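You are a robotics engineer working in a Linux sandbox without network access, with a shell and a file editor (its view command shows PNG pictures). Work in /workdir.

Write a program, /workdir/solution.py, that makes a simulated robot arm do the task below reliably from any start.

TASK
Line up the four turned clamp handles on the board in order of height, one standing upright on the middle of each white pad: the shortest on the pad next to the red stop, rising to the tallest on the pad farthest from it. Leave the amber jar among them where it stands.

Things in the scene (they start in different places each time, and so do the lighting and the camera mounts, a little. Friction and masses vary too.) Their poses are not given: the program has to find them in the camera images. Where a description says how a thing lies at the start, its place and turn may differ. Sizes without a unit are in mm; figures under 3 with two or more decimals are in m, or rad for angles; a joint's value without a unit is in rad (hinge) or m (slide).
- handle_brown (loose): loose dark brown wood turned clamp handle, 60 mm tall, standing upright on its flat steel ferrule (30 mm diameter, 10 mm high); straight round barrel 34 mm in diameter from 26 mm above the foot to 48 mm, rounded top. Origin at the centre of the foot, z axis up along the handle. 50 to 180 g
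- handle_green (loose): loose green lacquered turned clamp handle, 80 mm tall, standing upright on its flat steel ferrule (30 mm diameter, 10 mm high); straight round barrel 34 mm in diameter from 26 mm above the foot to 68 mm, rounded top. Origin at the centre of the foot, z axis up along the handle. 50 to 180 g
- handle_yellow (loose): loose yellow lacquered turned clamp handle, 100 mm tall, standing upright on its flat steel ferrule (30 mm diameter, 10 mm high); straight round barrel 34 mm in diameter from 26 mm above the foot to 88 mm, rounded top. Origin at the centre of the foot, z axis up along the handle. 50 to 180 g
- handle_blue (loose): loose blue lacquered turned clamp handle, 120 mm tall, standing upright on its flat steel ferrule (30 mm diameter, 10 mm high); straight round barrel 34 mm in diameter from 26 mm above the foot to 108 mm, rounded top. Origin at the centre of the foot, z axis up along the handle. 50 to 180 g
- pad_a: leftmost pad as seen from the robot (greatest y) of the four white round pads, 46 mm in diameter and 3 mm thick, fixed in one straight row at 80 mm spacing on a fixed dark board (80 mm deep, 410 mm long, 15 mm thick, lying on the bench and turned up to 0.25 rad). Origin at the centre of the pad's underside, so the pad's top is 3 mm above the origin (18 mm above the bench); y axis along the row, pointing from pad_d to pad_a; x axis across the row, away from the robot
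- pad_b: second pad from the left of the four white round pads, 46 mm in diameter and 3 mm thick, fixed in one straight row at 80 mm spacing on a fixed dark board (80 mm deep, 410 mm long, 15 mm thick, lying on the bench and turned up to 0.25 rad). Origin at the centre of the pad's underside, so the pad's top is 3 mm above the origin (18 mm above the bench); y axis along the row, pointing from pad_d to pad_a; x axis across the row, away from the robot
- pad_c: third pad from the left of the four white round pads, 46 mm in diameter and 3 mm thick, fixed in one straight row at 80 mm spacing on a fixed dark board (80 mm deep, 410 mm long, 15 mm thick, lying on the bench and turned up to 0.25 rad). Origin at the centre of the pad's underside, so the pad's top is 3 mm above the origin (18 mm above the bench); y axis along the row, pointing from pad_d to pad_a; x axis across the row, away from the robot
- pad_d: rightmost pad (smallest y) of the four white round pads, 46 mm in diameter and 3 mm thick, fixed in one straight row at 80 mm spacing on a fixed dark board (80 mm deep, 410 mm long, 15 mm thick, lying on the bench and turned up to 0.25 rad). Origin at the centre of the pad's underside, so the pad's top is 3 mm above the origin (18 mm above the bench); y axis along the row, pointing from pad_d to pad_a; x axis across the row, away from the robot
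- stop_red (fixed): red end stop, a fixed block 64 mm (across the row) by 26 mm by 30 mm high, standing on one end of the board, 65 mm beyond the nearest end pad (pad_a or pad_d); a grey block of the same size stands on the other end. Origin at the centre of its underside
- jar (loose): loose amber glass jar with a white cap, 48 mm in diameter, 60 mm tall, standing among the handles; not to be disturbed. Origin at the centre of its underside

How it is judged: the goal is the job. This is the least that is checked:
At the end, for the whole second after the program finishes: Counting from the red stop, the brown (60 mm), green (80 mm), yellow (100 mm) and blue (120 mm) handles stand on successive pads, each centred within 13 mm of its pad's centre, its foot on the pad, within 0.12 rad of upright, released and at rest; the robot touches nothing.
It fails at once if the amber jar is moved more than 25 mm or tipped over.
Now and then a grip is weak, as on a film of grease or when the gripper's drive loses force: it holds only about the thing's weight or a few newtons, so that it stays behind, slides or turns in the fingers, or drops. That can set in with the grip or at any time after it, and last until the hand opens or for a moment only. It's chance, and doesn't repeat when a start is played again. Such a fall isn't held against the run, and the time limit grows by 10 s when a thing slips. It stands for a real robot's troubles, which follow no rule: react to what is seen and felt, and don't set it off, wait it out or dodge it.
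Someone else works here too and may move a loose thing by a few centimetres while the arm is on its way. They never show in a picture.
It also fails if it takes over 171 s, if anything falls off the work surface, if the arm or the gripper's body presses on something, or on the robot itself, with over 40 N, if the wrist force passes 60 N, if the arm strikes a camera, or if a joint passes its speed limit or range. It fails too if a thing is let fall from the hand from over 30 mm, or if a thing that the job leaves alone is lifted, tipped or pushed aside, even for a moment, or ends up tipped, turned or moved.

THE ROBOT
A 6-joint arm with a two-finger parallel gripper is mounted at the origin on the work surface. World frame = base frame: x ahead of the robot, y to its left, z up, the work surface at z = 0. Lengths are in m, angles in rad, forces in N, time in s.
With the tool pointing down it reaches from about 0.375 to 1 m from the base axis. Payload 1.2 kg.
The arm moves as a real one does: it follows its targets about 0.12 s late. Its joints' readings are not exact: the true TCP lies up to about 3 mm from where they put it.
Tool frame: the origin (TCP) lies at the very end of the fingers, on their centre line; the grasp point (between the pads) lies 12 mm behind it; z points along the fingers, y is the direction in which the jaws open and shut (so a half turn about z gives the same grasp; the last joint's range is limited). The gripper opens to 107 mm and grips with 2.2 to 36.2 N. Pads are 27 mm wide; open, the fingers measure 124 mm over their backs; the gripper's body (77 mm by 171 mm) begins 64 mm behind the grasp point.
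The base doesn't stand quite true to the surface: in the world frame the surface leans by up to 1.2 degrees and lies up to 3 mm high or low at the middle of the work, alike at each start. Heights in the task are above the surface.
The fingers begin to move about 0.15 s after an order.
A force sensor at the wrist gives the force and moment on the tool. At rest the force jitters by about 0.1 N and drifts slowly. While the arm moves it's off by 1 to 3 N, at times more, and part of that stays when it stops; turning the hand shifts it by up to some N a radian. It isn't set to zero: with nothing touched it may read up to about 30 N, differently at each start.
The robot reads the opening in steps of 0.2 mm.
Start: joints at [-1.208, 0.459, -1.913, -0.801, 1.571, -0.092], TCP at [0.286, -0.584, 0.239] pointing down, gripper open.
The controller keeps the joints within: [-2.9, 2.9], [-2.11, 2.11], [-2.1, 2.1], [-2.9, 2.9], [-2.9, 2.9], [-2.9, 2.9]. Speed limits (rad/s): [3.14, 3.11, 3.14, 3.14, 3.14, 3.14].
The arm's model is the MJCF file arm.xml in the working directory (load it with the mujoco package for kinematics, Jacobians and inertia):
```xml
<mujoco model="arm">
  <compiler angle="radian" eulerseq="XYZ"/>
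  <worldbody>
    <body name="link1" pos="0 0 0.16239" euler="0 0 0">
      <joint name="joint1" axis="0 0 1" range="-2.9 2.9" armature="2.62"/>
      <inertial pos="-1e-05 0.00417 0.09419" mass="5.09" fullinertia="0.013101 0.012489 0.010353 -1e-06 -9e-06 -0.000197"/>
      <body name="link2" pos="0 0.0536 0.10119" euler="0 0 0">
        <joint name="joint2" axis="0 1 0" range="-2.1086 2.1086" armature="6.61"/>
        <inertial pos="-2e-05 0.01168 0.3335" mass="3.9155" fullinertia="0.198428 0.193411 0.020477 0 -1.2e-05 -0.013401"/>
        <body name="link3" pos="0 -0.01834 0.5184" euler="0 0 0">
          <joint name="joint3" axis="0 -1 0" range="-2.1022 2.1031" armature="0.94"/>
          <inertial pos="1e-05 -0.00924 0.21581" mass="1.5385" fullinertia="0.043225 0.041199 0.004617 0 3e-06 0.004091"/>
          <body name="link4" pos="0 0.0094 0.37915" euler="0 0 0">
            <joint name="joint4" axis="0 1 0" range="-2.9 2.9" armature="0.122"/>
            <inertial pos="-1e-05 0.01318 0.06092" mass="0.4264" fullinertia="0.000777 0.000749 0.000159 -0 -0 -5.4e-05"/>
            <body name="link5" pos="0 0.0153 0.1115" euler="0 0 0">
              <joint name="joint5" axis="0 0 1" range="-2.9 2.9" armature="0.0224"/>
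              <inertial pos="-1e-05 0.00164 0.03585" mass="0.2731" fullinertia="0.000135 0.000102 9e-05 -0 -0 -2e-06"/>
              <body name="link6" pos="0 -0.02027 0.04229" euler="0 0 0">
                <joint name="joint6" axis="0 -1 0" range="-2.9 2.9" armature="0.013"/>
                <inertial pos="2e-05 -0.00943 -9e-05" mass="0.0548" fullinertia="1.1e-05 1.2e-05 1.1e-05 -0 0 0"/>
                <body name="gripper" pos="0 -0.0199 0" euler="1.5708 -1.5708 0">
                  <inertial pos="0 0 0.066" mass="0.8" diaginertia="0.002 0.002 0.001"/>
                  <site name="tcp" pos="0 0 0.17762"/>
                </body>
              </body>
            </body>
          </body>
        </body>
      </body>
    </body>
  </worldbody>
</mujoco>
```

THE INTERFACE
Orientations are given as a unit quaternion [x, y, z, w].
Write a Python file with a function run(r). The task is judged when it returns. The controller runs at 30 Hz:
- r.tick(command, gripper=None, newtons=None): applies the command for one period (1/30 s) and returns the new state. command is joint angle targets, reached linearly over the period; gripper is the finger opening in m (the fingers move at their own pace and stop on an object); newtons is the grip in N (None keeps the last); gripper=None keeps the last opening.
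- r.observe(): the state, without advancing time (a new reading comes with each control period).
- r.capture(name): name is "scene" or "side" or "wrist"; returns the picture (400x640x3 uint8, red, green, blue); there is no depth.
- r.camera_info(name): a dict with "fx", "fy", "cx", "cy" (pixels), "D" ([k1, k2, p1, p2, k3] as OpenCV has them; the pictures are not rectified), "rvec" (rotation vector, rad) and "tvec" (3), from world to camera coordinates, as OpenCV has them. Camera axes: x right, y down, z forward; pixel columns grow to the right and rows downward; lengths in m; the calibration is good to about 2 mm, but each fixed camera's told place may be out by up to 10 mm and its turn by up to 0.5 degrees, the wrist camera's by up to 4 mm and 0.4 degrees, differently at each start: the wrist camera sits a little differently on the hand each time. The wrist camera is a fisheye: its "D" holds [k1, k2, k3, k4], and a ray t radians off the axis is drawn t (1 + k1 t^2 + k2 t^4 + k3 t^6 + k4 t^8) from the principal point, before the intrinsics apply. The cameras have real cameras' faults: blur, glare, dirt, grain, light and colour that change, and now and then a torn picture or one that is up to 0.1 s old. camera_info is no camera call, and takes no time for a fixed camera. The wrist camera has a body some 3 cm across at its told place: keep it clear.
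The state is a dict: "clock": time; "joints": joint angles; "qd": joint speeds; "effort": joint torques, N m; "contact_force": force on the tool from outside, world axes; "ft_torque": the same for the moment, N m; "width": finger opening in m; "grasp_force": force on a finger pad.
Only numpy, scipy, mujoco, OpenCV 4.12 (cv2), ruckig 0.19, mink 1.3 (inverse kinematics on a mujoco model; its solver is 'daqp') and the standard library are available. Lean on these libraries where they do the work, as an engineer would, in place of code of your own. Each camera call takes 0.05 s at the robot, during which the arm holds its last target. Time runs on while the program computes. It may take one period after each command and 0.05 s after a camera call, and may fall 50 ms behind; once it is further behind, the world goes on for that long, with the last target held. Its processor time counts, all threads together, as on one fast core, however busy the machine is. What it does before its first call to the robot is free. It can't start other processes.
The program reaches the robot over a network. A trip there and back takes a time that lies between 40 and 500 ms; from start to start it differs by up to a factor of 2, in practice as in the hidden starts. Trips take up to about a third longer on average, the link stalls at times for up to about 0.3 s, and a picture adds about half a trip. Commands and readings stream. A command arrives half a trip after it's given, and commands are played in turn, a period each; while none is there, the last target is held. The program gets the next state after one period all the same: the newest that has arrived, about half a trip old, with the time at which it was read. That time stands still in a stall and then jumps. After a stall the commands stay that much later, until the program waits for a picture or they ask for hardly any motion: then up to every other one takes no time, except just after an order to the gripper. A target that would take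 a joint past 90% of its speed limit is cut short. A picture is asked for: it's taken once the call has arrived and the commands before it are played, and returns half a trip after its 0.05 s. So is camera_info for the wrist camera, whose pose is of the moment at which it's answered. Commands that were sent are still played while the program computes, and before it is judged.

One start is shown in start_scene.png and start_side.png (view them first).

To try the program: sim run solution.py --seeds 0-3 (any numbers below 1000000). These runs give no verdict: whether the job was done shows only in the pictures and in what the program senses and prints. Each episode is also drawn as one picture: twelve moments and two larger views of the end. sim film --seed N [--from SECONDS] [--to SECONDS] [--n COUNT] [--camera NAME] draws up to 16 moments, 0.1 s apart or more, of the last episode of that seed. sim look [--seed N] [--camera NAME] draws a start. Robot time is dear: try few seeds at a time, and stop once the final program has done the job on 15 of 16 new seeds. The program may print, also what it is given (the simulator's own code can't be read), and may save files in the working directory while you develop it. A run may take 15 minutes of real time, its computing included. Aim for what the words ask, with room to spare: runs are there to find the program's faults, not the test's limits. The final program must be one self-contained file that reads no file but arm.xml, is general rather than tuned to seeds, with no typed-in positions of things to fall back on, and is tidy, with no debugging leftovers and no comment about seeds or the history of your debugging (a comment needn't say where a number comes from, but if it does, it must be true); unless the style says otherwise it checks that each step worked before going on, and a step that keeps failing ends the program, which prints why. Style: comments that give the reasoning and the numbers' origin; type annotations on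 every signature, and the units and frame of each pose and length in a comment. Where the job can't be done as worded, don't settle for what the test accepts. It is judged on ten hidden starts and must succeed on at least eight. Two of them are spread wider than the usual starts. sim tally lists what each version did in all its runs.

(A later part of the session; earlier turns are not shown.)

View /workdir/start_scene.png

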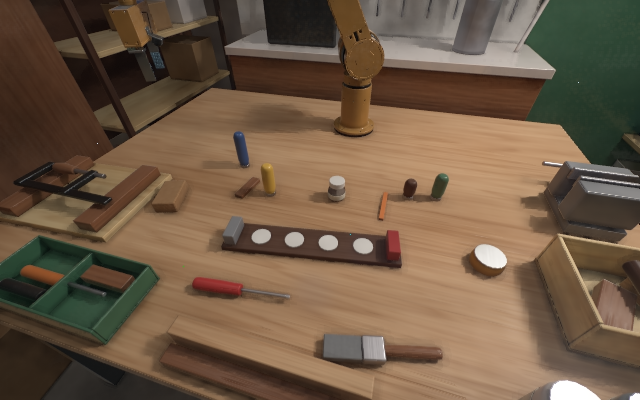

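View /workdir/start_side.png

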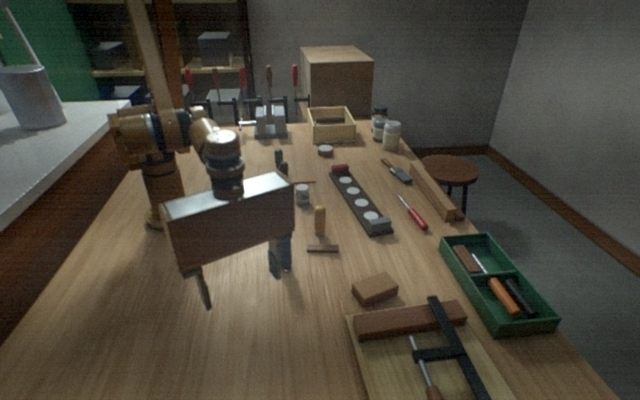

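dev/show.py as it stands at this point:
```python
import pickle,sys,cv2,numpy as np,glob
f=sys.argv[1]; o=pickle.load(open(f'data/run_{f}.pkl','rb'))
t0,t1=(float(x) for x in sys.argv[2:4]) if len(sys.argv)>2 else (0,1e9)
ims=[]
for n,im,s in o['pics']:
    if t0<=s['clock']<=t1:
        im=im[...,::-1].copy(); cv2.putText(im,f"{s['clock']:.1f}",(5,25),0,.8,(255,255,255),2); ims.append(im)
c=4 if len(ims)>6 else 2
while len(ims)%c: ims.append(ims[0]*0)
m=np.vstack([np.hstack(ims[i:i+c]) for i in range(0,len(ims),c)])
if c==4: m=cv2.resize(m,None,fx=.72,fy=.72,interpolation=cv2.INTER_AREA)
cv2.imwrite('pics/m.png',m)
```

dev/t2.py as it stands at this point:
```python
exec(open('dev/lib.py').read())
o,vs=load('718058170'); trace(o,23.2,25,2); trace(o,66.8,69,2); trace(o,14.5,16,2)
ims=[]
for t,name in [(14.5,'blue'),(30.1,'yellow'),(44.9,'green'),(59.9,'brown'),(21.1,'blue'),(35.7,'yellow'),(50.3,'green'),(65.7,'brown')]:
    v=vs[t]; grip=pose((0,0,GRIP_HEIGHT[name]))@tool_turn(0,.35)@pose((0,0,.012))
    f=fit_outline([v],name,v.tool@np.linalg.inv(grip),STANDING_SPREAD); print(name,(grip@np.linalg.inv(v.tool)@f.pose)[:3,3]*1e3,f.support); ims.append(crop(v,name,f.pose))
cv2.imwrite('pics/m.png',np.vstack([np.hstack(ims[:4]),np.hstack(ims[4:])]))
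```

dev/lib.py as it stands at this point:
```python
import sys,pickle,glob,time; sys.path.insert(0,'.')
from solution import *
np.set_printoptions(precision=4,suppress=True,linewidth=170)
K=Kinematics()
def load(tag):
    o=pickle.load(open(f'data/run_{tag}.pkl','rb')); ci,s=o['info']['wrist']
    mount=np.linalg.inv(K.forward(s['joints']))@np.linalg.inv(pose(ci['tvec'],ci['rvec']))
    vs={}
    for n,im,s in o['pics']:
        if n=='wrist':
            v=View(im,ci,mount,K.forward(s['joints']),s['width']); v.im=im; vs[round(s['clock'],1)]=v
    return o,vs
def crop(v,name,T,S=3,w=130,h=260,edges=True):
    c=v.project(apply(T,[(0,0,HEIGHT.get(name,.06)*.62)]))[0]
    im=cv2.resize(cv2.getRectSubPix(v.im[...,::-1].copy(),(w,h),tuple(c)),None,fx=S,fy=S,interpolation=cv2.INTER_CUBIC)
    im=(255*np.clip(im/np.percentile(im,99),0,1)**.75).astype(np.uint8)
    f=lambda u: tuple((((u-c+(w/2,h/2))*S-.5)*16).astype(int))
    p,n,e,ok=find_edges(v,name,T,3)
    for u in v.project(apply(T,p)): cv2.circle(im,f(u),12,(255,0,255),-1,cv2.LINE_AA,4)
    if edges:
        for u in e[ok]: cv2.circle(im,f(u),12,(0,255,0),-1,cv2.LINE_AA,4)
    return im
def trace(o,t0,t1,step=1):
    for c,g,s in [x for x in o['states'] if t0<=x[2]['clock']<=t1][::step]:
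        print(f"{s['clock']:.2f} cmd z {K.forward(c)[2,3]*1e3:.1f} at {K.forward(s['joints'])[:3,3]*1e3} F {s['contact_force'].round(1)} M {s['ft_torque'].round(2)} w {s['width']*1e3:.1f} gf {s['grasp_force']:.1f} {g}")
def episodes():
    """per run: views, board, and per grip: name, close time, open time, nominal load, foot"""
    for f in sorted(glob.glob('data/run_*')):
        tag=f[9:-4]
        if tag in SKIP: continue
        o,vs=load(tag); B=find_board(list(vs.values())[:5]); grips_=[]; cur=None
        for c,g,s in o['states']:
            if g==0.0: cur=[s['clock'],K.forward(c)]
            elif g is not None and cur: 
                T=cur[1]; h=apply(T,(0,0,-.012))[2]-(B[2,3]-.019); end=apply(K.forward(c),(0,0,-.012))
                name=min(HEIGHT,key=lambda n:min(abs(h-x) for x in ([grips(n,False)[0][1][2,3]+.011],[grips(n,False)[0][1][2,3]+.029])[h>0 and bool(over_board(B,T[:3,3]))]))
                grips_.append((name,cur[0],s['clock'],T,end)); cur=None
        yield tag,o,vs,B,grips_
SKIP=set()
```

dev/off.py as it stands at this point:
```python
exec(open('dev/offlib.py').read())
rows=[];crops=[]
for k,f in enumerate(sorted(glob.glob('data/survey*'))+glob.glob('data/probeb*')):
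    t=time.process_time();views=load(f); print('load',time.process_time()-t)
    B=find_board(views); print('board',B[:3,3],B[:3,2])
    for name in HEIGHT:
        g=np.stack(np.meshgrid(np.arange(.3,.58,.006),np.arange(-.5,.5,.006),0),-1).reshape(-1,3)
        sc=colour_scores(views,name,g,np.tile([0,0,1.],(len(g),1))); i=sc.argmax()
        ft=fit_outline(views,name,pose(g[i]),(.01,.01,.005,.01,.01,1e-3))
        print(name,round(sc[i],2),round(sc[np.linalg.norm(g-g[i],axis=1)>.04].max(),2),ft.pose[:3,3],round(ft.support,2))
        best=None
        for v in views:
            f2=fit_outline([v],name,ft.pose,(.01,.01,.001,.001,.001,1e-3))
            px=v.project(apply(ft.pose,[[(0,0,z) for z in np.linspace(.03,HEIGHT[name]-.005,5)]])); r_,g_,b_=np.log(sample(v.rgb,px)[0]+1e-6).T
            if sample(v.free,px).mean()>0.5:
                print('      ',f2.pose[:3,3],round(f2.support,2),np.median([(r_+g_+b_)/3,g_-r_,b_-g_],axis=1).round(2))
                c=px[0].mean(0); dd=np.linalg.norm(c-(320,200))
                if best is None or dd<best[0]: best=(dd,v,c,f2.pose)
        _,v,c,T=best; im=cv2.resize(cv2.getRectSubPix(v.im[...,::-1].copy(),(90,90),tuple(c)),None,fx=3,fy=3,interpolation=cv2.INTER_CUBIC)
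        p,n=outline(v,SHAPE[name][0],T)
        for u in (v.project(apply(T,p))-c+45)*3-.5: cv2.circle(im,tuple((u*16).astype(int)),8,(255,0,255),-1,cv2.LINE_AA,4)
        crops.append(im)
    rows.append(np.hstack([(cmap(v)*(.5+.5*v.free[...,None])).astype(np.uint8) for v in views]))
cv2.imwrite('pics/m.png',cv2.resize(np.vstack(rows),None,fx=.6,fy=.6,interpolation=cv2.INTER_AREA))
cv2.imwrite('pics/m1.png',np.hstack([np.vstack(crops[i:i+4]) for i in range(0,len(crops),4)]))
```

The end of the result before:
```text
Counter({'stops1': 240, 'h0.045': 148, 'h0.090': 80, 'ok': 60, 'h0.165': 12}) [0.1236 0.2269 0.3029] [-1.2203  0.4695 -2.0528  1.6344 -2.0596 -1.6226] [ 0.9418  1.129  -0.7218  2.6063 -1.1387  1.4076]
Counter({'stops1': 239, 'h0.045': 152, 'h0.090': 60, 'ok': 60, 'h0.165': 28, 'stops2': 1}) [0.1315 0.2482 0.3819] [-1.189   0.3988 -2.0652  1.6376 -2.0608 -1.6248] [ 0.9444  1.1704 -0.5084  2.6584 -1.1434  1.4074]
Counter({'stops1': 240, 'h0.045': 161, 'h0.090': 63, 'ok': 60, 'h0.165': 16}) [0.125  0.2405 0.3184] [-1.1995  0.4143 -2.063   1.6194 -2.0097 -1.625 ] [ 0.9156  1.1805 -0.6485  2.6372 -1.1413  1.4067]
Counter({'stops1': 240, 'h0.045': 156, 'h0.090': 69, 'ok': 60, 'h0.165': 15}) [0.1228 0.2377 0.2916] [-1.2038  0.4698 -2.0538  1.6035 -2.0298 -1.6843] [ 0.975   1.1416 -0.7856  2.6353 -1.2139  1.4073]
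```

```bash
cd /workdir; cat > dev/stress2.py <<'E'
exec(open('dev/lib.py').read())
from collections import Counter
rng=np.random.default_rng(int(sys.argv[1])); cam=np.array([.0847,.0176,-.1575]); cams=[np.array([1.03,.13,.53]),np.array([.33,-.95,.64])]; C=Counter(); TT=[]
for it in range(int(sys.argv[2])):
    B=pose((rng.uniform(.56,.68),rng.uniform(-.12,.12),.018),(0,0,rng.uniform(-.25,.25)+np.pi*rng.integers(2))); th={}
    for n in ['jar',*HEIGHT]:
        while True:
            p=np.array([rng.uniform(.3,.55),rng.uniform(-.4,.4),0]) if n!='jar' else np.array([rng.uniform(.38,.5),rng.uniform(-.12,.05),0])
            if (n=='jar' or np.hypot(*p[:2])>.42) and not over_board(B,p,.035) and p[0]<B[0,3] and all(np.linalg.norm(p-t[:3,3])>.07 for t in th.values()): break
        th[n]=pose(p)
    pad=lambda n: apply(B,(0,PAD_Y[list(HEIGHT).index(n)],0)); order=list(reversed(HEIGHT)); k=rng.integers(4); vac=[th[n][:3,3].copy() for n in order[:k+1]]
    for n in order[:k]: th[n]=pose(pad(n))
    n=order[k]; H=HEIGHT[n]
    while True:
        c=vac[-1]+(pad(n)-vac[-1])*rng.uniform(0,1.1)+rng.normal(0,.05,3); c[2]=.017
        T=pose(c,(0,0,rng.uniform(-3.14,3.14)))@pose(turn=(0,np.pi/2,0))@pose((0,0,-H/2)); pts=apply(T,[(0,0,z) for z in np.linspace(.012,H-.012,6)])
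        if not over_board(B,pts,.017).any() and all(np.linalg.norm((pts-t[:3,3])[:,:2],axis=1).min()>.042 for m,t in th.items() if m!=n): break
    th[n]=T; q=K.inverse(pose((.54,0,.27))@tool_turn(0,.33),np.array([0,.7,-1.6,2.2,-1.57,0])); cell=Cell(B,th,n,cam,cams); t=time.process_time()
    try:
        P=plan_move(K,cell,n,T,[pad(n)]+([] if over_board(B,c,.027) else [c*(1,1,0)])+vac,K.forward(q)); TT.append(time.process_time()-t)
        plan_travel(K,Cell(B,th,None,cam,cams),q,P.over_pick,.06,None); s=plan_travel(K,cell,P.over_pick,P.over_place,.034,np.linalg.inv(P.grip))
        th[n]=P.place; plan_travel(K,Cell(B,th,None,cam,cams),P.over_place,q,.06,None)
        C['ok']+=1; C['pad']+=bool(over_board(B,P.place[:3,3])); C['stretched']+=int(P.over_pick[4]>0); C['stops%d'%len(s)]+=1; C['open%.3f'%P.opening]+=1
    except Failure as e:
        C[str(e)[:16]]+=1; print(e,'r',round(np.hypot(*c[:2]),2),'foot dir',round((np.arctan2(-T[1,2],-T[0,2])-np.arctan2(c[1],c[0])+np.pi)%(2*np.pi)-np.pi,2),'near',sorted(round(np.linalg.norm((c-t[:3,3])[:2]),3) for m,t in th.items() if m!=n)[:2],'board',round(abs(apply(np.linalg.inv(B),c)[0])-.04,3),round(time.process_time()-t,1))
print(C,np.percentile(TT,[50,95,100]))
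E
for i in 1 2; do python dev/stress2.py $i 70 > st$i.txt 2>&1 & done; wait; cat st[12].txt | sed 's/np.float64//g'; sim run dev/run.py --seeds 19-22 | tee log4.txt | grep -v "stands at"
```

```text
there is no room for the hand to move the brown handle r 0.48 foot dir 2.59 near [(0.104), (0.125)] board 0.082 0.2
there is no room for the hand to move the blue handle r 0.47 foot dir -0.87 near [(0.05), (0.101)] board 0.12 0.2
there is no room for the hand to move the yellow handle r 0.56 foot dir 2.11 near [(0.081), (0.102)] board 0.06 0.2
there is no room for the hand to move the yellow handle r 0.55 foot dir 1.31 near [(0.143), (0.206)] board 0.063 0.3
there is no room for the hand to move the green handle r 0.4 foot dir -2.89 near [(0.14), (0.182)] board 0.177 0.5
there is no room for the hand to move the brown handle r 0.54 foot dir -2.35 near [(0.096), (0.103)] board 0.056 0.2
there is no room for the hand to move the green handle r 0.49 foot dir 1.96 near [(0.097), (0.108)] board 0.063 0.2
there is no room for the hand to move the brown handle r 0.4 foot dir -0.22 near [(0.117), (0.263)] board 0.221 0.5
there is no room for the hand to move the green handle r 0.38 foot dir -2.95 near [(0.181), (0.325)] board 0.248 0.5
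there is no room for the hand to move the green handle r 0.44 foot dir -2.21 near [(0.084), (0.154)] board 0.103 0.4
there is no room for the hand to move the blue handle r 0.53 foot dir 2.84 near [(0.097), (0.127)] board 0.041 0.2
Counter({'ok': 59, 'pad': 59, 'open0.060': 43, 'stops2': 41, 'stretched': 18, 'stops1': 18, 'open0.043': 13, 'there is no room': 11, 'open0.050': 3}) [0.2757 0.4724 0.6358]
there is no clear way for the arm r 0.39 foot dir -0.71 near [(0.172), (0.184)] board 0.12 0.6
there is no room for the hand to move the yellow handle r 0.37 foot dir 0.22 near [(0.094), (0.221)] board 0.213 0.4
there is no room for the hand to move the brown handle r 0.59 foot dir 2.56 near [(0.08), (0.103)] board 0.039 0.2
there is no room for the hand to move the green handle r 0.56 foot dir 2.81 near [(0.128), (0.13)] board 0.044 0.2
there is no clear way for the arm r 0.48 foot dir -1.66 near [(0.299), (0.433)] board 0.195 0.2
there is no clear way for the arm r 0.63 foot dir -1.44 near [(0.341), (0.357)] board -0.03 0.4
there is no room for the hand to move the yellow handle r 0.39 foot dir 2.32 near [(0.061), (0.187)] board 0.114 0.3
Counter({'ok': 63, 'pad': 63, 'open0.060': 52, 'stops2': 37, 'stops1': 26, 'stretched': 20, 'open0.043': 9, 'there is no room': 4, 'there is no clea': 3, 'open0.050': 2}) [0.2217 0.4074 0.5309]
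seed 19: ran (86.7 s, 4.03 s of it while the program computed)
  peaks (forces smoothed over 0.04 s; joint_speed as a share of its limit): {'wrist_N': 20.86, 'joint_speed': 0.64}
  printed:
    tag 248421738
      27.3 s  DBG deeper 2.3 [ 1.45041815 -0.60347134  0.        ] slip 0.4
      30.0 s  blue stands 2.7 mm from the middle of its pad
      30.0 s  DBG [-2.49460241  0.96809452 -0.97780912]
      45.1 s  DBG deeper 1.7 [ 0.85386848 -0.98547505  0.        ] slip 0.1
      48.3 s  yellow stands 1.9 mm from the middle of its pad
      48.3 s  DBG [-0.70589172  1.77403253 -0.90935096]
      62.3 s  DBG deeper 0.7 [ 0.2648409  -0.37434684  0.        ] slip 0.3
      65.8 s  green stands 0.2 mm from the middle of its pad
      65.8 s  DBG [ 0.17935182  0.02371615 -0.61891691]
      79.8 s  DBG deeper -0.2 [-0.07743964  0.20742252  0.        ] slip 0.7
      83.5 s  brown stands 0.9 mm from the middle of its pad
      83.5 s  DBG [ 0.38556825  0.8231185  -0.80907293]
      85.1 s  brown stands 1.2 mm from the middle of its pad
      85.1 s  green stands 0.8 mm from the middle of its pad
      85.1 s  yellow stands 1.8 mm from the middle of its pad
      85.1 s  blue stands 3.8 mm from the middle of its pad
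      85.1 s  finished: all four handles stand on their pads
seed 20: ran (88.4 s, 4.02 s of it while the program computed)
  peaks (forces smoothed over 0.04 s; joint_speed as a share of its limit): {'wrist_N': 15.05, 'joint_speed': 0.64}; upsets: ['handle_brown was moved 26 mm at 9.5 s']
  printed:
    tag 248448295
      27.6 s  DBG deeper 2.0 [ 1.26836827 -0.47645848  0.        ] slip 0.3
      30.4 s  blue stands 2.3 mm from the middle of its pad
      30.4 s  DBG [-2.21130152  0.45003348 -1.00802495]
      44.7 s  DBG deeper 1.2 [ 0.6253245  -0.69592479  0.        ] slip 0.3
      48.0 s  yellow stands 1.2 mm from the middle of its pad
      48.0 s  DBG [-0.54564782  1.05506144 -1.16091496]
      63.6 s  DBG deeper 0.9 [ 0.58565616 -0.51601794  0.        ] slip 0.3
      67.0 s  green stands 0.6 mm from the middle of its pad
      67.0 s  DBG [-0.25163473  0.51551148 -1.15163473]
      81.5 s  DBG deeper 1.1 [ 0.52184241 -0.82343926  0.        ] slip 0.4
      85.1 s  brown stands 1.8 mm from the middle of its pad
      85.1 s  DBG [-0.50002766  1.68585563 -1.03445723]
      86.8 s  brown stands 2.5 mm from the middle of its pad
      86.8 s  green stands 1.6 mm from the middle of its pad
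      86.8 s  yellow stands 1.5 mm from the middle of its pad
      86.8 s  blue stands 2.9 mm from the middle of its pad
      86.8 s  finished: all four handles stand on their pads
seed 21: ran (83.67 s, 3.99 s of it while the program computed)
  peaks (forces smoothed over 0.04 s; joint_speed as a share of its limit): {'wrist_N': 12.45, 'joint_speed': 0.64}
  printed:
    tag 248422791
      26.2 s  DBG deeper 2.4 [ 1.5348383  -0.57841342  0.        ] slip 0.1
      28.7 s  blue stands 2.6 mm from the middle of its pad
      28.7 s  DBG [-2.54407705  0.63163699 -0.75086431]
      41.7 s  DBG deeper 1.8 [ 0.89601357 -0.99045821  0.        ] slip 0.5
      44.7 s  yellow stands 1.6 mm from the middle of its pad
      44.7 s  DBG [-0.66923688  1.4152678  -0.71337562]
      54.5 s  green shifted 6 mm in the fingers on the way
      56.7 s  DBG deeper 0.9 [ 0.44238256 -0.5768905   0.        ] slip 6.0
      59.9 s  green stands 1.0 mm from the middle of its pad
      59.9 s  DBG [-0.54352727  0.87866037 -0.31274185]
      77.7 s  DBG deeper 1.0 [ 0.8701141  -0.37338136  0.        ] slip 0.2
      80.7 s  brown stands 1.5 mm from the middle of its pad
      80.7 s  DBG [-0.7302427   1.28879538 -1.15584769]
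      82.1 s  brown stands 2.1 mm from the middle of its pad
      82.1 s  green stands 1.4 mm from the middle of its pad
      82.1 s  yellow stands 1.3 mm from the middle of its pad
      82.1 s  blue stands 3.9 mm from the middle of its pad
      82.1 s  finished: all four handles stand on their pads
seed 22: ran (82.95 s, 3.84 s of it while the program computed)
  peaks (forces smoothed over 0.04 s; joint_speed as a share of its limit): {'wrist_N': 14.51, 'joint_speed': 0.64}
  printed:
    tag 248446541
      22.7 s  DBG deeper 2.2 [ 1.44484436 -0.36120348  0.        ] slip 0.6
      25.2 s  blue stands 2.4 mm from the middle of its pad
      25.2 s  DBG [-2.40560773  0.10622229 -0.55190161]
      37.9 s  DBG deeper 1.4 [ 0.8894838 -0.5013699  0.       ] slip 0.3
      40.8 s  yellow stands 0.8 mm from the middle of its pad
      40.8 s  DBG [-0.13862192  0.76499065 -1.05683342]
      55.1 s  DBG deeper 1.7 [ 1.30407178 -0.52562035  0.        ] slip 0.3
      58.2 s  green stands 1.7 mm from the middle of its pad
      58.2 s  DBG [-1.57700298  0.64400211 -0.58405899]
      76.4 s  DBG deeper 0.4 [ 0.17431598 -0.308938    0.        ] slip 0.2
      79.9 s  brown stands 1.8 mm from the middle of its pad
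      79.9 s  DBG [-0.30912224  1.74996443 -1.17804755]
      81.3 s  brown stands 2.7 mm from the middle of its pad
      81.3 s  green stands 2.4 mm from the middle of its pad
      81.3 s  yellow stands 1.0 mm from the middle of its pad
      81.3 s  blue stands 2.4 mm from the middle of its pad
      81.3 s  finished: all four handles stand on their pads
seed 19 drawn, picture: /workdir/pics/film_26_19.png
seed 20 drawn, picture: /workdir/pics/film_26_20.png
seed 21 drawn, picture: /workdir/pics/film_26_21.png
seed 22 drawn, picture: /workdir/pics/film_26_22.png
4 run
```

```bash
cd /workdir; cat > dev/t10.py <<'E'
exec(open('dev/lib.py').read())
for f in sorted(glob.glob('data/run_*')):
    o=pickle.load(open(f,'rb')); cur=None
    for c,g,s in o['states']:
        if g==0.0: cur=[]
        elif g is not None and cur is not None:
            a=np.array(cur); i=np.argmax(a[:,2]>10); b=a[i+3:]
            if len(b) and (b[:,2].min()<13.5 or np.ptp(b[:,1])>.00045): print(f,a[0,0],'minF',b[:,2].min().round(1),'at',b[b[:,2].argmin(),0],'n',(b[:,2]<13.5).sum(),'w',b[:,1].min(),b[:,1].max())
            cur=None
        if cur is not None: cur.append((s['clock'],s['width'],s['grasp_force']))
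o,vs=load('248422791'); trace(o,50.5,54.5,3)
E
python dev/t10.py; python dev/show.py 248422791 49 55; sim tally
```

View /workdir/pics/m.png

```text
data/run_248422791.pkl 49.9417 minF 5.7 at 51.8417 n 3 w 0.033432 0.033432
data/run_718058170.pkl 30.6583 minF 10.9 at 35.2 n 2 w 0.033432 0.033432
data/run_718058170.pkl 45.5583 minF 7.6 at 48.8083 n 2 w 0.033432 0.033432
data/run_901498787.pkl 29.95 minF 3.3 at 31.025 n 10 w 0.033631 0.03383
50.52 cmd z 33.1 at [566.7472 -39.756   33.1643] F [-5.6  5.3 -0.6] M [-0.11  0.09 -0.01] w 33.4 gf 15.0 None
50.62 cmd z 33.7 at [566.7538 -39.766   33.1713] F [-5.5  5.3 -0.6] M [-0.09  0.1  -0.01] w 33.4 gf 15.0 None
50.72 cmd z 37.1 at [566.7497 -39.7556  33.1803] F [-5.5  5.4 -0.4] M [-0.12  0.1  -0.01] w 33.4 gf 15.0 None
50.82 cmd z 42.5 at [566.6622 -39.7364  33.1999] F [-5.5  5.3 -1.3] M [-0.12  0.12 -0.01] w 33.4 gf 15.0 None
50.92 cmd z 46.9 at [566.1251 -39.6543  34.2663] F [-5.5  4.6 -1.6] M [-0.11  0.15 -0.02] w 33.4 gf 15.0 None
51.00 cmd z 48.1 at [566.1216 -39.6298  37.815 ] F [-5.   4.8 -1.9] M [-0.1   0.15 -0.01] w 33.4 gf 15.0 None
51.11 cmd z 48.1 at [566.6651 -39.7477  44.04  ] F [-5.3  4.8 -1.8] M [-0.1   0.15 -0.02] w 33.4 gf 15.0 None
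51.21 cmd z 48.1 at [567.0316 -39.7983  47.6486] F [-5.4  4.9 -1.2] M [-0.1   0.12 -0.02] w 33.4 gf 15.0 None
51.58 cmd z 48.2 at [566.8218 -39.8146  48.3553] F [-5.3  4.7 -1.5] M [-0.1   0.15 -0.02] w 33.4 gf 15.0 None
51.67 cmd z 49.7 at [566.7976 -39.8084  48.3431] F [-5.4  4.7 -1.6] M [-0.1   0.15 -0.03] w 33.4 gf 15.0 None
51.77 cmd z 55.7 at [566.8049 -39.8104  48.3479] F [-5.2  4.6 -1.4] M [-0.1   0.13 -0.02] w 33.4 gf 11.2 None
51.88 cmd z 65.1 at [566.3738 -39.7603  48.6835] F [-5.   4.8 -1.5] M [-0.11  0.14 -0.02] w 33.4 gf 15.0 None
51.98 cmd z 74.2 at [565.8719 -39.6375  52.3179] F [-5.   4.9 -1.4] M [-0.1   0.16 -0.02] w 33.4 gf 15.0 None
52.08 cmd z 79.2 at [565.7075 -39.6311  60.6527] F [-5.5  5.5 -1.6] M [-0.1   0.15 -0.01] w 33.4 gf 15.0 None
52.17 cmd z 80.1 at [565.8409 -39.6334  69.8302] F [-5.1  4.9 -1.3] M [-0.09  0.14 -0.02] w 33.4 gf 15.0 None
52.27 cmd z 80.1 at [565.9322 -39.6941  77.8099] F [-5.1  4.7 -1.2] M [-0.11  0.14 -0.02] w 33.4 gf 15.0 None
52.38 cmd z 80.1 at [565.7206 -39.6501  80.2933] F [-5.1  5.1 -1.3] M [-0.11  0.14 -0.  ] w 33.4 gf 15.0 None
52.48 cmd z 80.1 at [565.4595 -39.6433  80.4115] F [-5.1  4.8 -1.7] M [-0.11  0.14 -0.01] w 33.4 gf 15.0 None
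52.57 cmd z 80.1 at [565.7195 -39.5686  80.5839] F [-5.   4.6 -1.2] M [-0.11  0.15 -0.02] w 33.4 gf 15.0 None
52.67 cmd z 80.1 at [566.8572 -39.0878  80.5306] F [-5.5  4.  -1.3] M [-0.11  0.13 -0.02] w 33.4 gf 15.0 None
52.77 cmd z 80.2 at [568.9016 -38.1075  80.3896] F [-5.4  4.6 -0.4] M [-0.08  0.16 -0.04] w 33.4 gf 15.0 None
52.87 cmd z 80.2 at [571.8107 -36.8126  80.4413] F [-6.1  5.2 -0.4] M [-0.08  0.15 -0.04] w 33.4 gf 15.0 None
52.97 cmd z 80.2 at [576.5748 -34.7623  80.6201] F [-5.4  5.3 -1. ] M [-0.07  0.15 -0.05] w 33.4 gf 15.0 None
53.07 cmd z 80.2 at [583.1542 -31.838   80.6766] F [-6.2  4.2 -1.1] M [-0.04  0.13 -0.06] w 33.4 gf 15.0 None
53.17 cmd z 80.2 at [591.584  -27.9734  80.5553] F [-5.   5.7 -1.3] M [-0.02  0.12 -0.07] w 33.4 gf 15.0 None
53.27 cmd z 80.2 at [600.036  -24.2552  80.5821] F [-4.7  4.1 -1.6] M [-0.    0.13 -0.1 ] w 33.4 gf 15.0 None
53.38 cmd z 80.2 at [609.949  -19.9832  80.6805] F [-5.4  4.8 -1.9] M [ 0.02  0.11 -0.11] w 33.4 gf 15.0 None
53.47 cmd z 80.1 at [619.9206 -15.6271  80.6923] F [-5.1  4.5 -1.7] M [ 0.02  0.08 -0.13] w 33.4 gf 15.0 None
53.58 cmd z 80.1 at [632.6361 -10.0135  80.668 ] F [-5.7  4.8 -1.4] M [ 0.04  0.1  -0.12] w 33.4 gf 15.0 None
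53.67 cmd z 80.1 at [644.5892  -4.6938  80.3775] F [-6.2  5.3 -1.6] M [ 0.06  0.07 -0.14] w 33.4 gf 15.0 None
53.77 cmd z 80.2 at [655.1103  -0.0295  79.8368] F [-6.   4.  -1.9] M [ 0.08  0.02 -0.16] w 33.4 gf 15.0 None
53.88 cmd z 80.2 at [663.1127   3.5831  79.3541] F [-5.1  5.4 -1.6] M [ 0.1   0.02 -0.15] w 33.4 gf 15.0 None
53.97 cmd z 80.2 at [667.9721   5.8348  79.1116] F [-5.   4.9 -1.5] M [ 0.1   0.03 -0.15] w 33.4 gf 15.0 None
54.08 cmd z 80.2 at [670.6708   6.9806  79.3247] F [-5.2  5.1 -1.9] M [ 0.1   0.04 -0.14] w 33.4 gf 15.0 None
54.17 cmd z 80.2 at [671.4116   7.0261  80.0615] F [-5.6  4.7 -1.3] M [ 0.08  0.04 -0.16] w 33.4 gf 15.0 None
version 1, dev/probe.py: 1 runs, on seeds 3; peak wrist force 1 N, highest fall 0 mm, largest shift of a thing to be left alone 0 mm
version 2, dev/probe2.py: 1 runs, on seeds 2; peak wrist force 1 N, highest fall 0 mm, largest shift of a thing to be left alone 0 mm
version 3, dev/probe3.py: 6 runs, on seeds 4-9; peak wrist force 1 N, highest fall 0 mm, largest shift of a thing to be left alone 0 mm
version 4, dev/run.py: 1 runs, on seeds 3; peak wrist force 17 N, highest fall 0 mm, largest shift of a thing to be left alone 0 mm
version 5, dev/run.py: 4 runs, on seeds 10-13; peak wrist force 22 N, highest fall 0 mm, largest shift of a thing to be left alone 0 mm
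version 6, dev/run.py: 4 runs, on seeds 14-17; peak wrist force 23 N, highest fall 0 mm, largest shift of a thing to be left alone 0 mm
version 7, dev/run.py: 4 runs, on seeds 15-18; peak wrist force 21 N, highest fall 20 mm, largest shift of a thing to be left alone 17 mm
version 8, dev/fold.py: 1 runs, on seeds 3; peak wrist force 1 N, highest fall 0 mm, largest shift of a thing to be left alone 0 mm
version 9, dev/run.py: 4 runs, on seeds 19-22; peak wrist force 21 N, highest fall 0 mm, largest shift of a thing to be left alone 0 mm
The program as it stands hasn't run.
```

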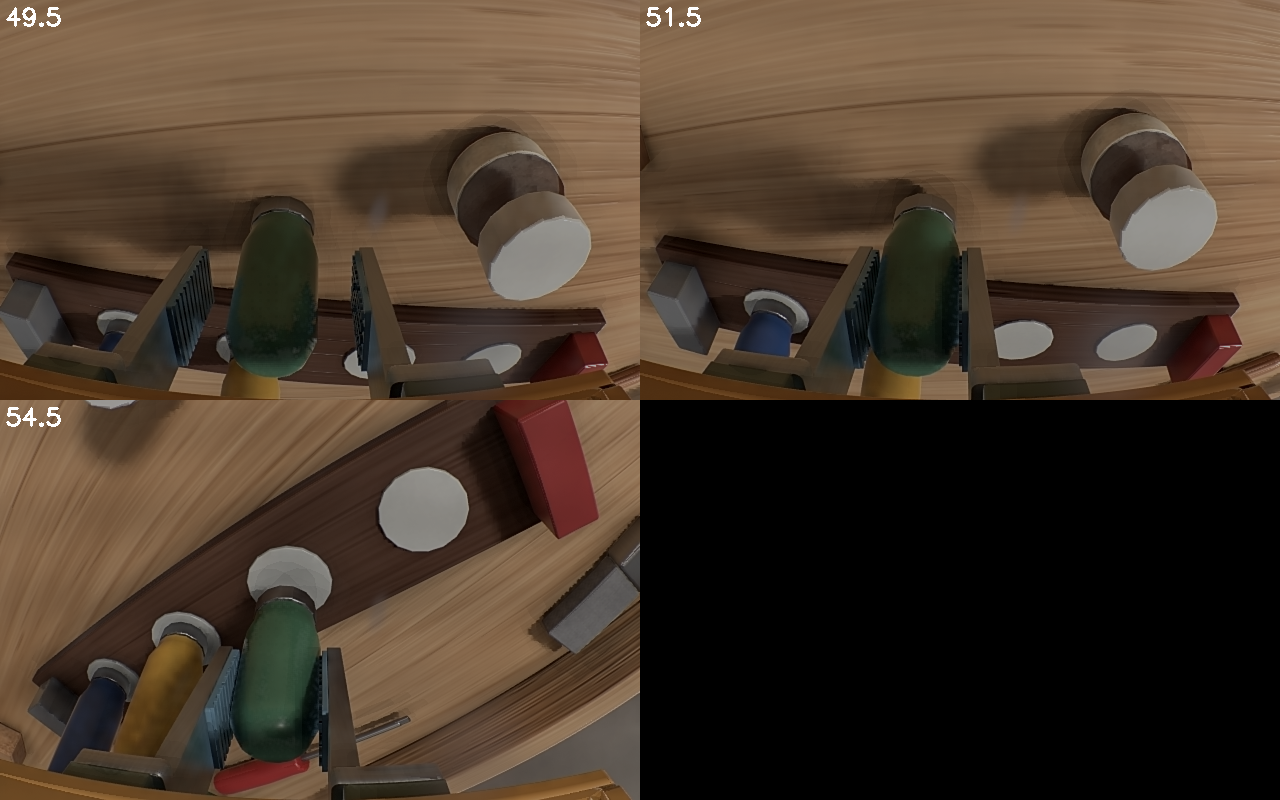

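```bash
cd /workdir; cat > dev/t11.py <<'E'
exec(open('dev/lib.py').read())
rows=[]
for tag in ['901352103','901350815','901352256','901498787']:
    o,vs=load(tag); vv=list(vs.values()); B=find_board(vv[:5]); J=find_jar(vv[:5],B)
    print(tag,[(t,tuple(((j[:2,3]-J[:2,3])*1e3).round().astype(int).tolist())) for t,v in vs.items() if v.shows(apply(J,[(0,0,.06)])) and (j:=track_jar(v,J)) is not None][::2])
o,vs=load('901350815'); P=np.dstack(np.meshgrid(np.arange(.55,.85,.001),np.arange(-.25,.35,.001),.008))
ims=[]
for t in [9.9,32.8,40.5,43.0,46.6,117.3]:
    v=vs[min(vs,key=lambda x:abs(x-t))]; im=sample(v.im[...,::-1].copy(),v.project(P)); im[::50]//=2; im[:,::50]//=2; ims.append(im)
cv2.imwrite('pics/m.png',(np.hstack(ims)*1.5).clip(0,255).astype(np.uint8))
E
python dev/t11.py
```

View /workdir/pics/m.png

```text
901352103 [(3.1, (-2, -1)), (6.2, (0, 0)), (14.2, (-2, 0)), (36.2, (-3, 3)), (62.0, (-2, -1)), (65.1, (0, 0)), (73.3, (-4, 3))]
901350815 [(3.1, (3, 0)), (6.3, (-1, 0)), (13.6, (-1, 1)), (17.1, (-1, 1)), (26.1, (3, 0)), (29.2, (-1, 0)), (63.1, (1, 0))]
901352256 [(3.0, (1, 0)), (6.0, (-2, 1)), (15.0, (-1, 0)), (32.1, (2, 2))]
901498787 [(4.4, (1, 0)), (7.3, (-3, 0)), (13.3, (-2, 0)), (34.6, (-2, 0)), (52.4, (-3, 0))]
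```

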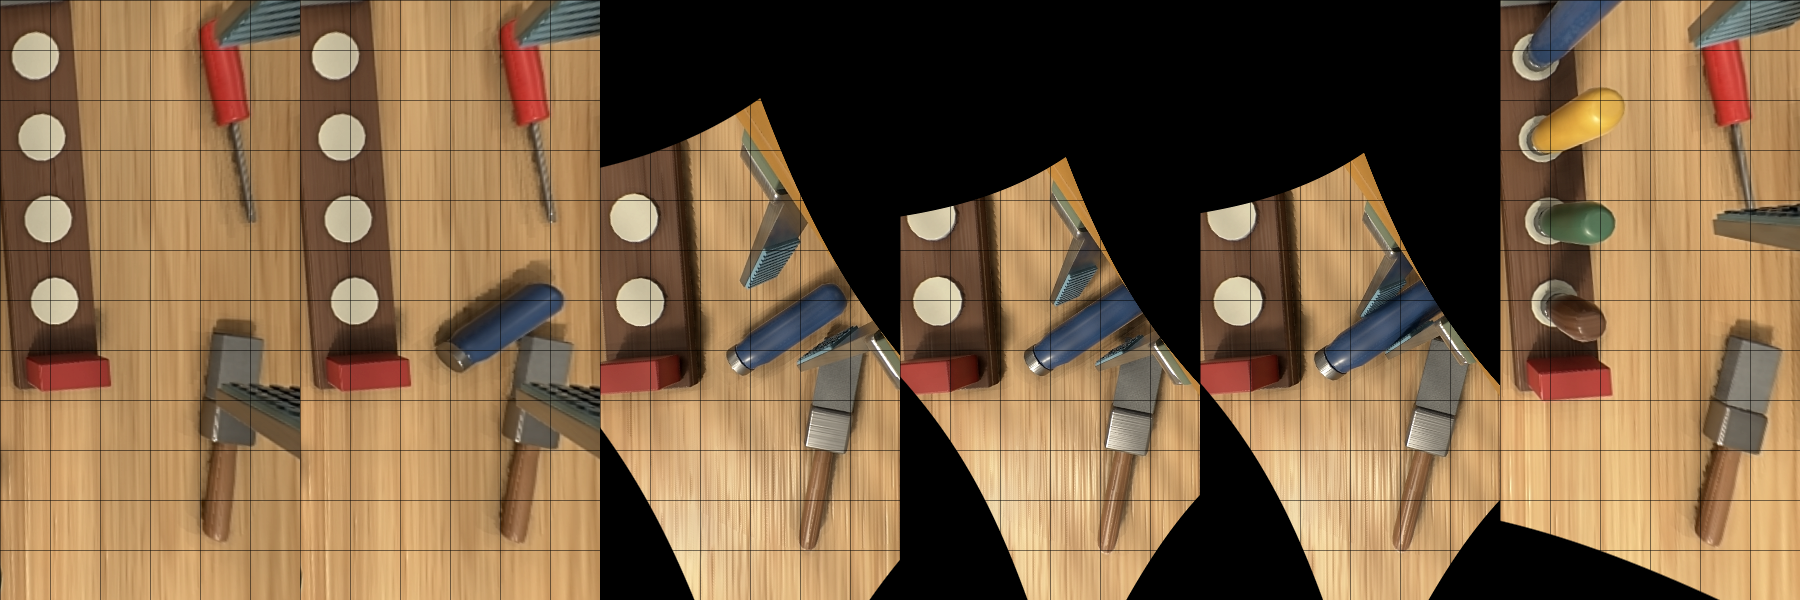

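```bash
cd /workdir; cat > dev/t12.py <<'E'
exec(open('dev/lib.py').read())
ims=[]
def mosaic(vv,z,xs,ys):
    P=np.dstack(np.meshgrid(xs,ys,z,indexing='ij')); a=0;w=0
    for v in vv:
        px=v.project(P); f=sample(v.free,px)[...,None]; a=a+f*sample(v.rgb,px); w=w+f
    return np.clip(a/np.maximum(w,1e-3)*(170,140,105),0,255)[...,::-1].astype(np.uint8).copy()
seen=set()
for f in sorted(glob.glob('data/run_*')):
    o,vs=load(f[9:-4]); vv=list(vs.values())[:5]; B=find_board(vv); key=tuple((B[:2,3]*50).round())
    if key in seen: continue
    seen.add(key); im=mosaic(vv,B[2,3]-.018+.015,np.arange(.27,.75,.002),np.arange(-.55,.55,.002))
    for c,g,s in o['states']:
        if g==0.0:
            p=apply(K.forward(c),(0,0,-.012)); cv2.circle(im,(int((p[1]+.55)*500),int((p[0]-.27)*500)),22,(0,0,255) if p[2]<.055 else (255,255,255),1)
    ims.append(im)
while len(ims)%3: ims.append(ims[0]*0)
cv2.imwrite('pics/m.png',np.vstack([np.hstack(ims[i:i+3]) for i in range(0,len(ims),3)]))
o,vs=load('223164054'); vv=list(vs.values())[:5]; z0=find_board(vv)[2,3]-.018
cv2.imwrite('pics/m1.png',np.vstack([mosaic(vv,z0+z,np.arange(.38,.66,.0008),np.arange(-.5,.5,.0008)) for z in (.008,.016,.024,.032)]))
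E
python dev/t12.py
```

View /workdir/pics/m.png

View /workdir/pics/m1.png

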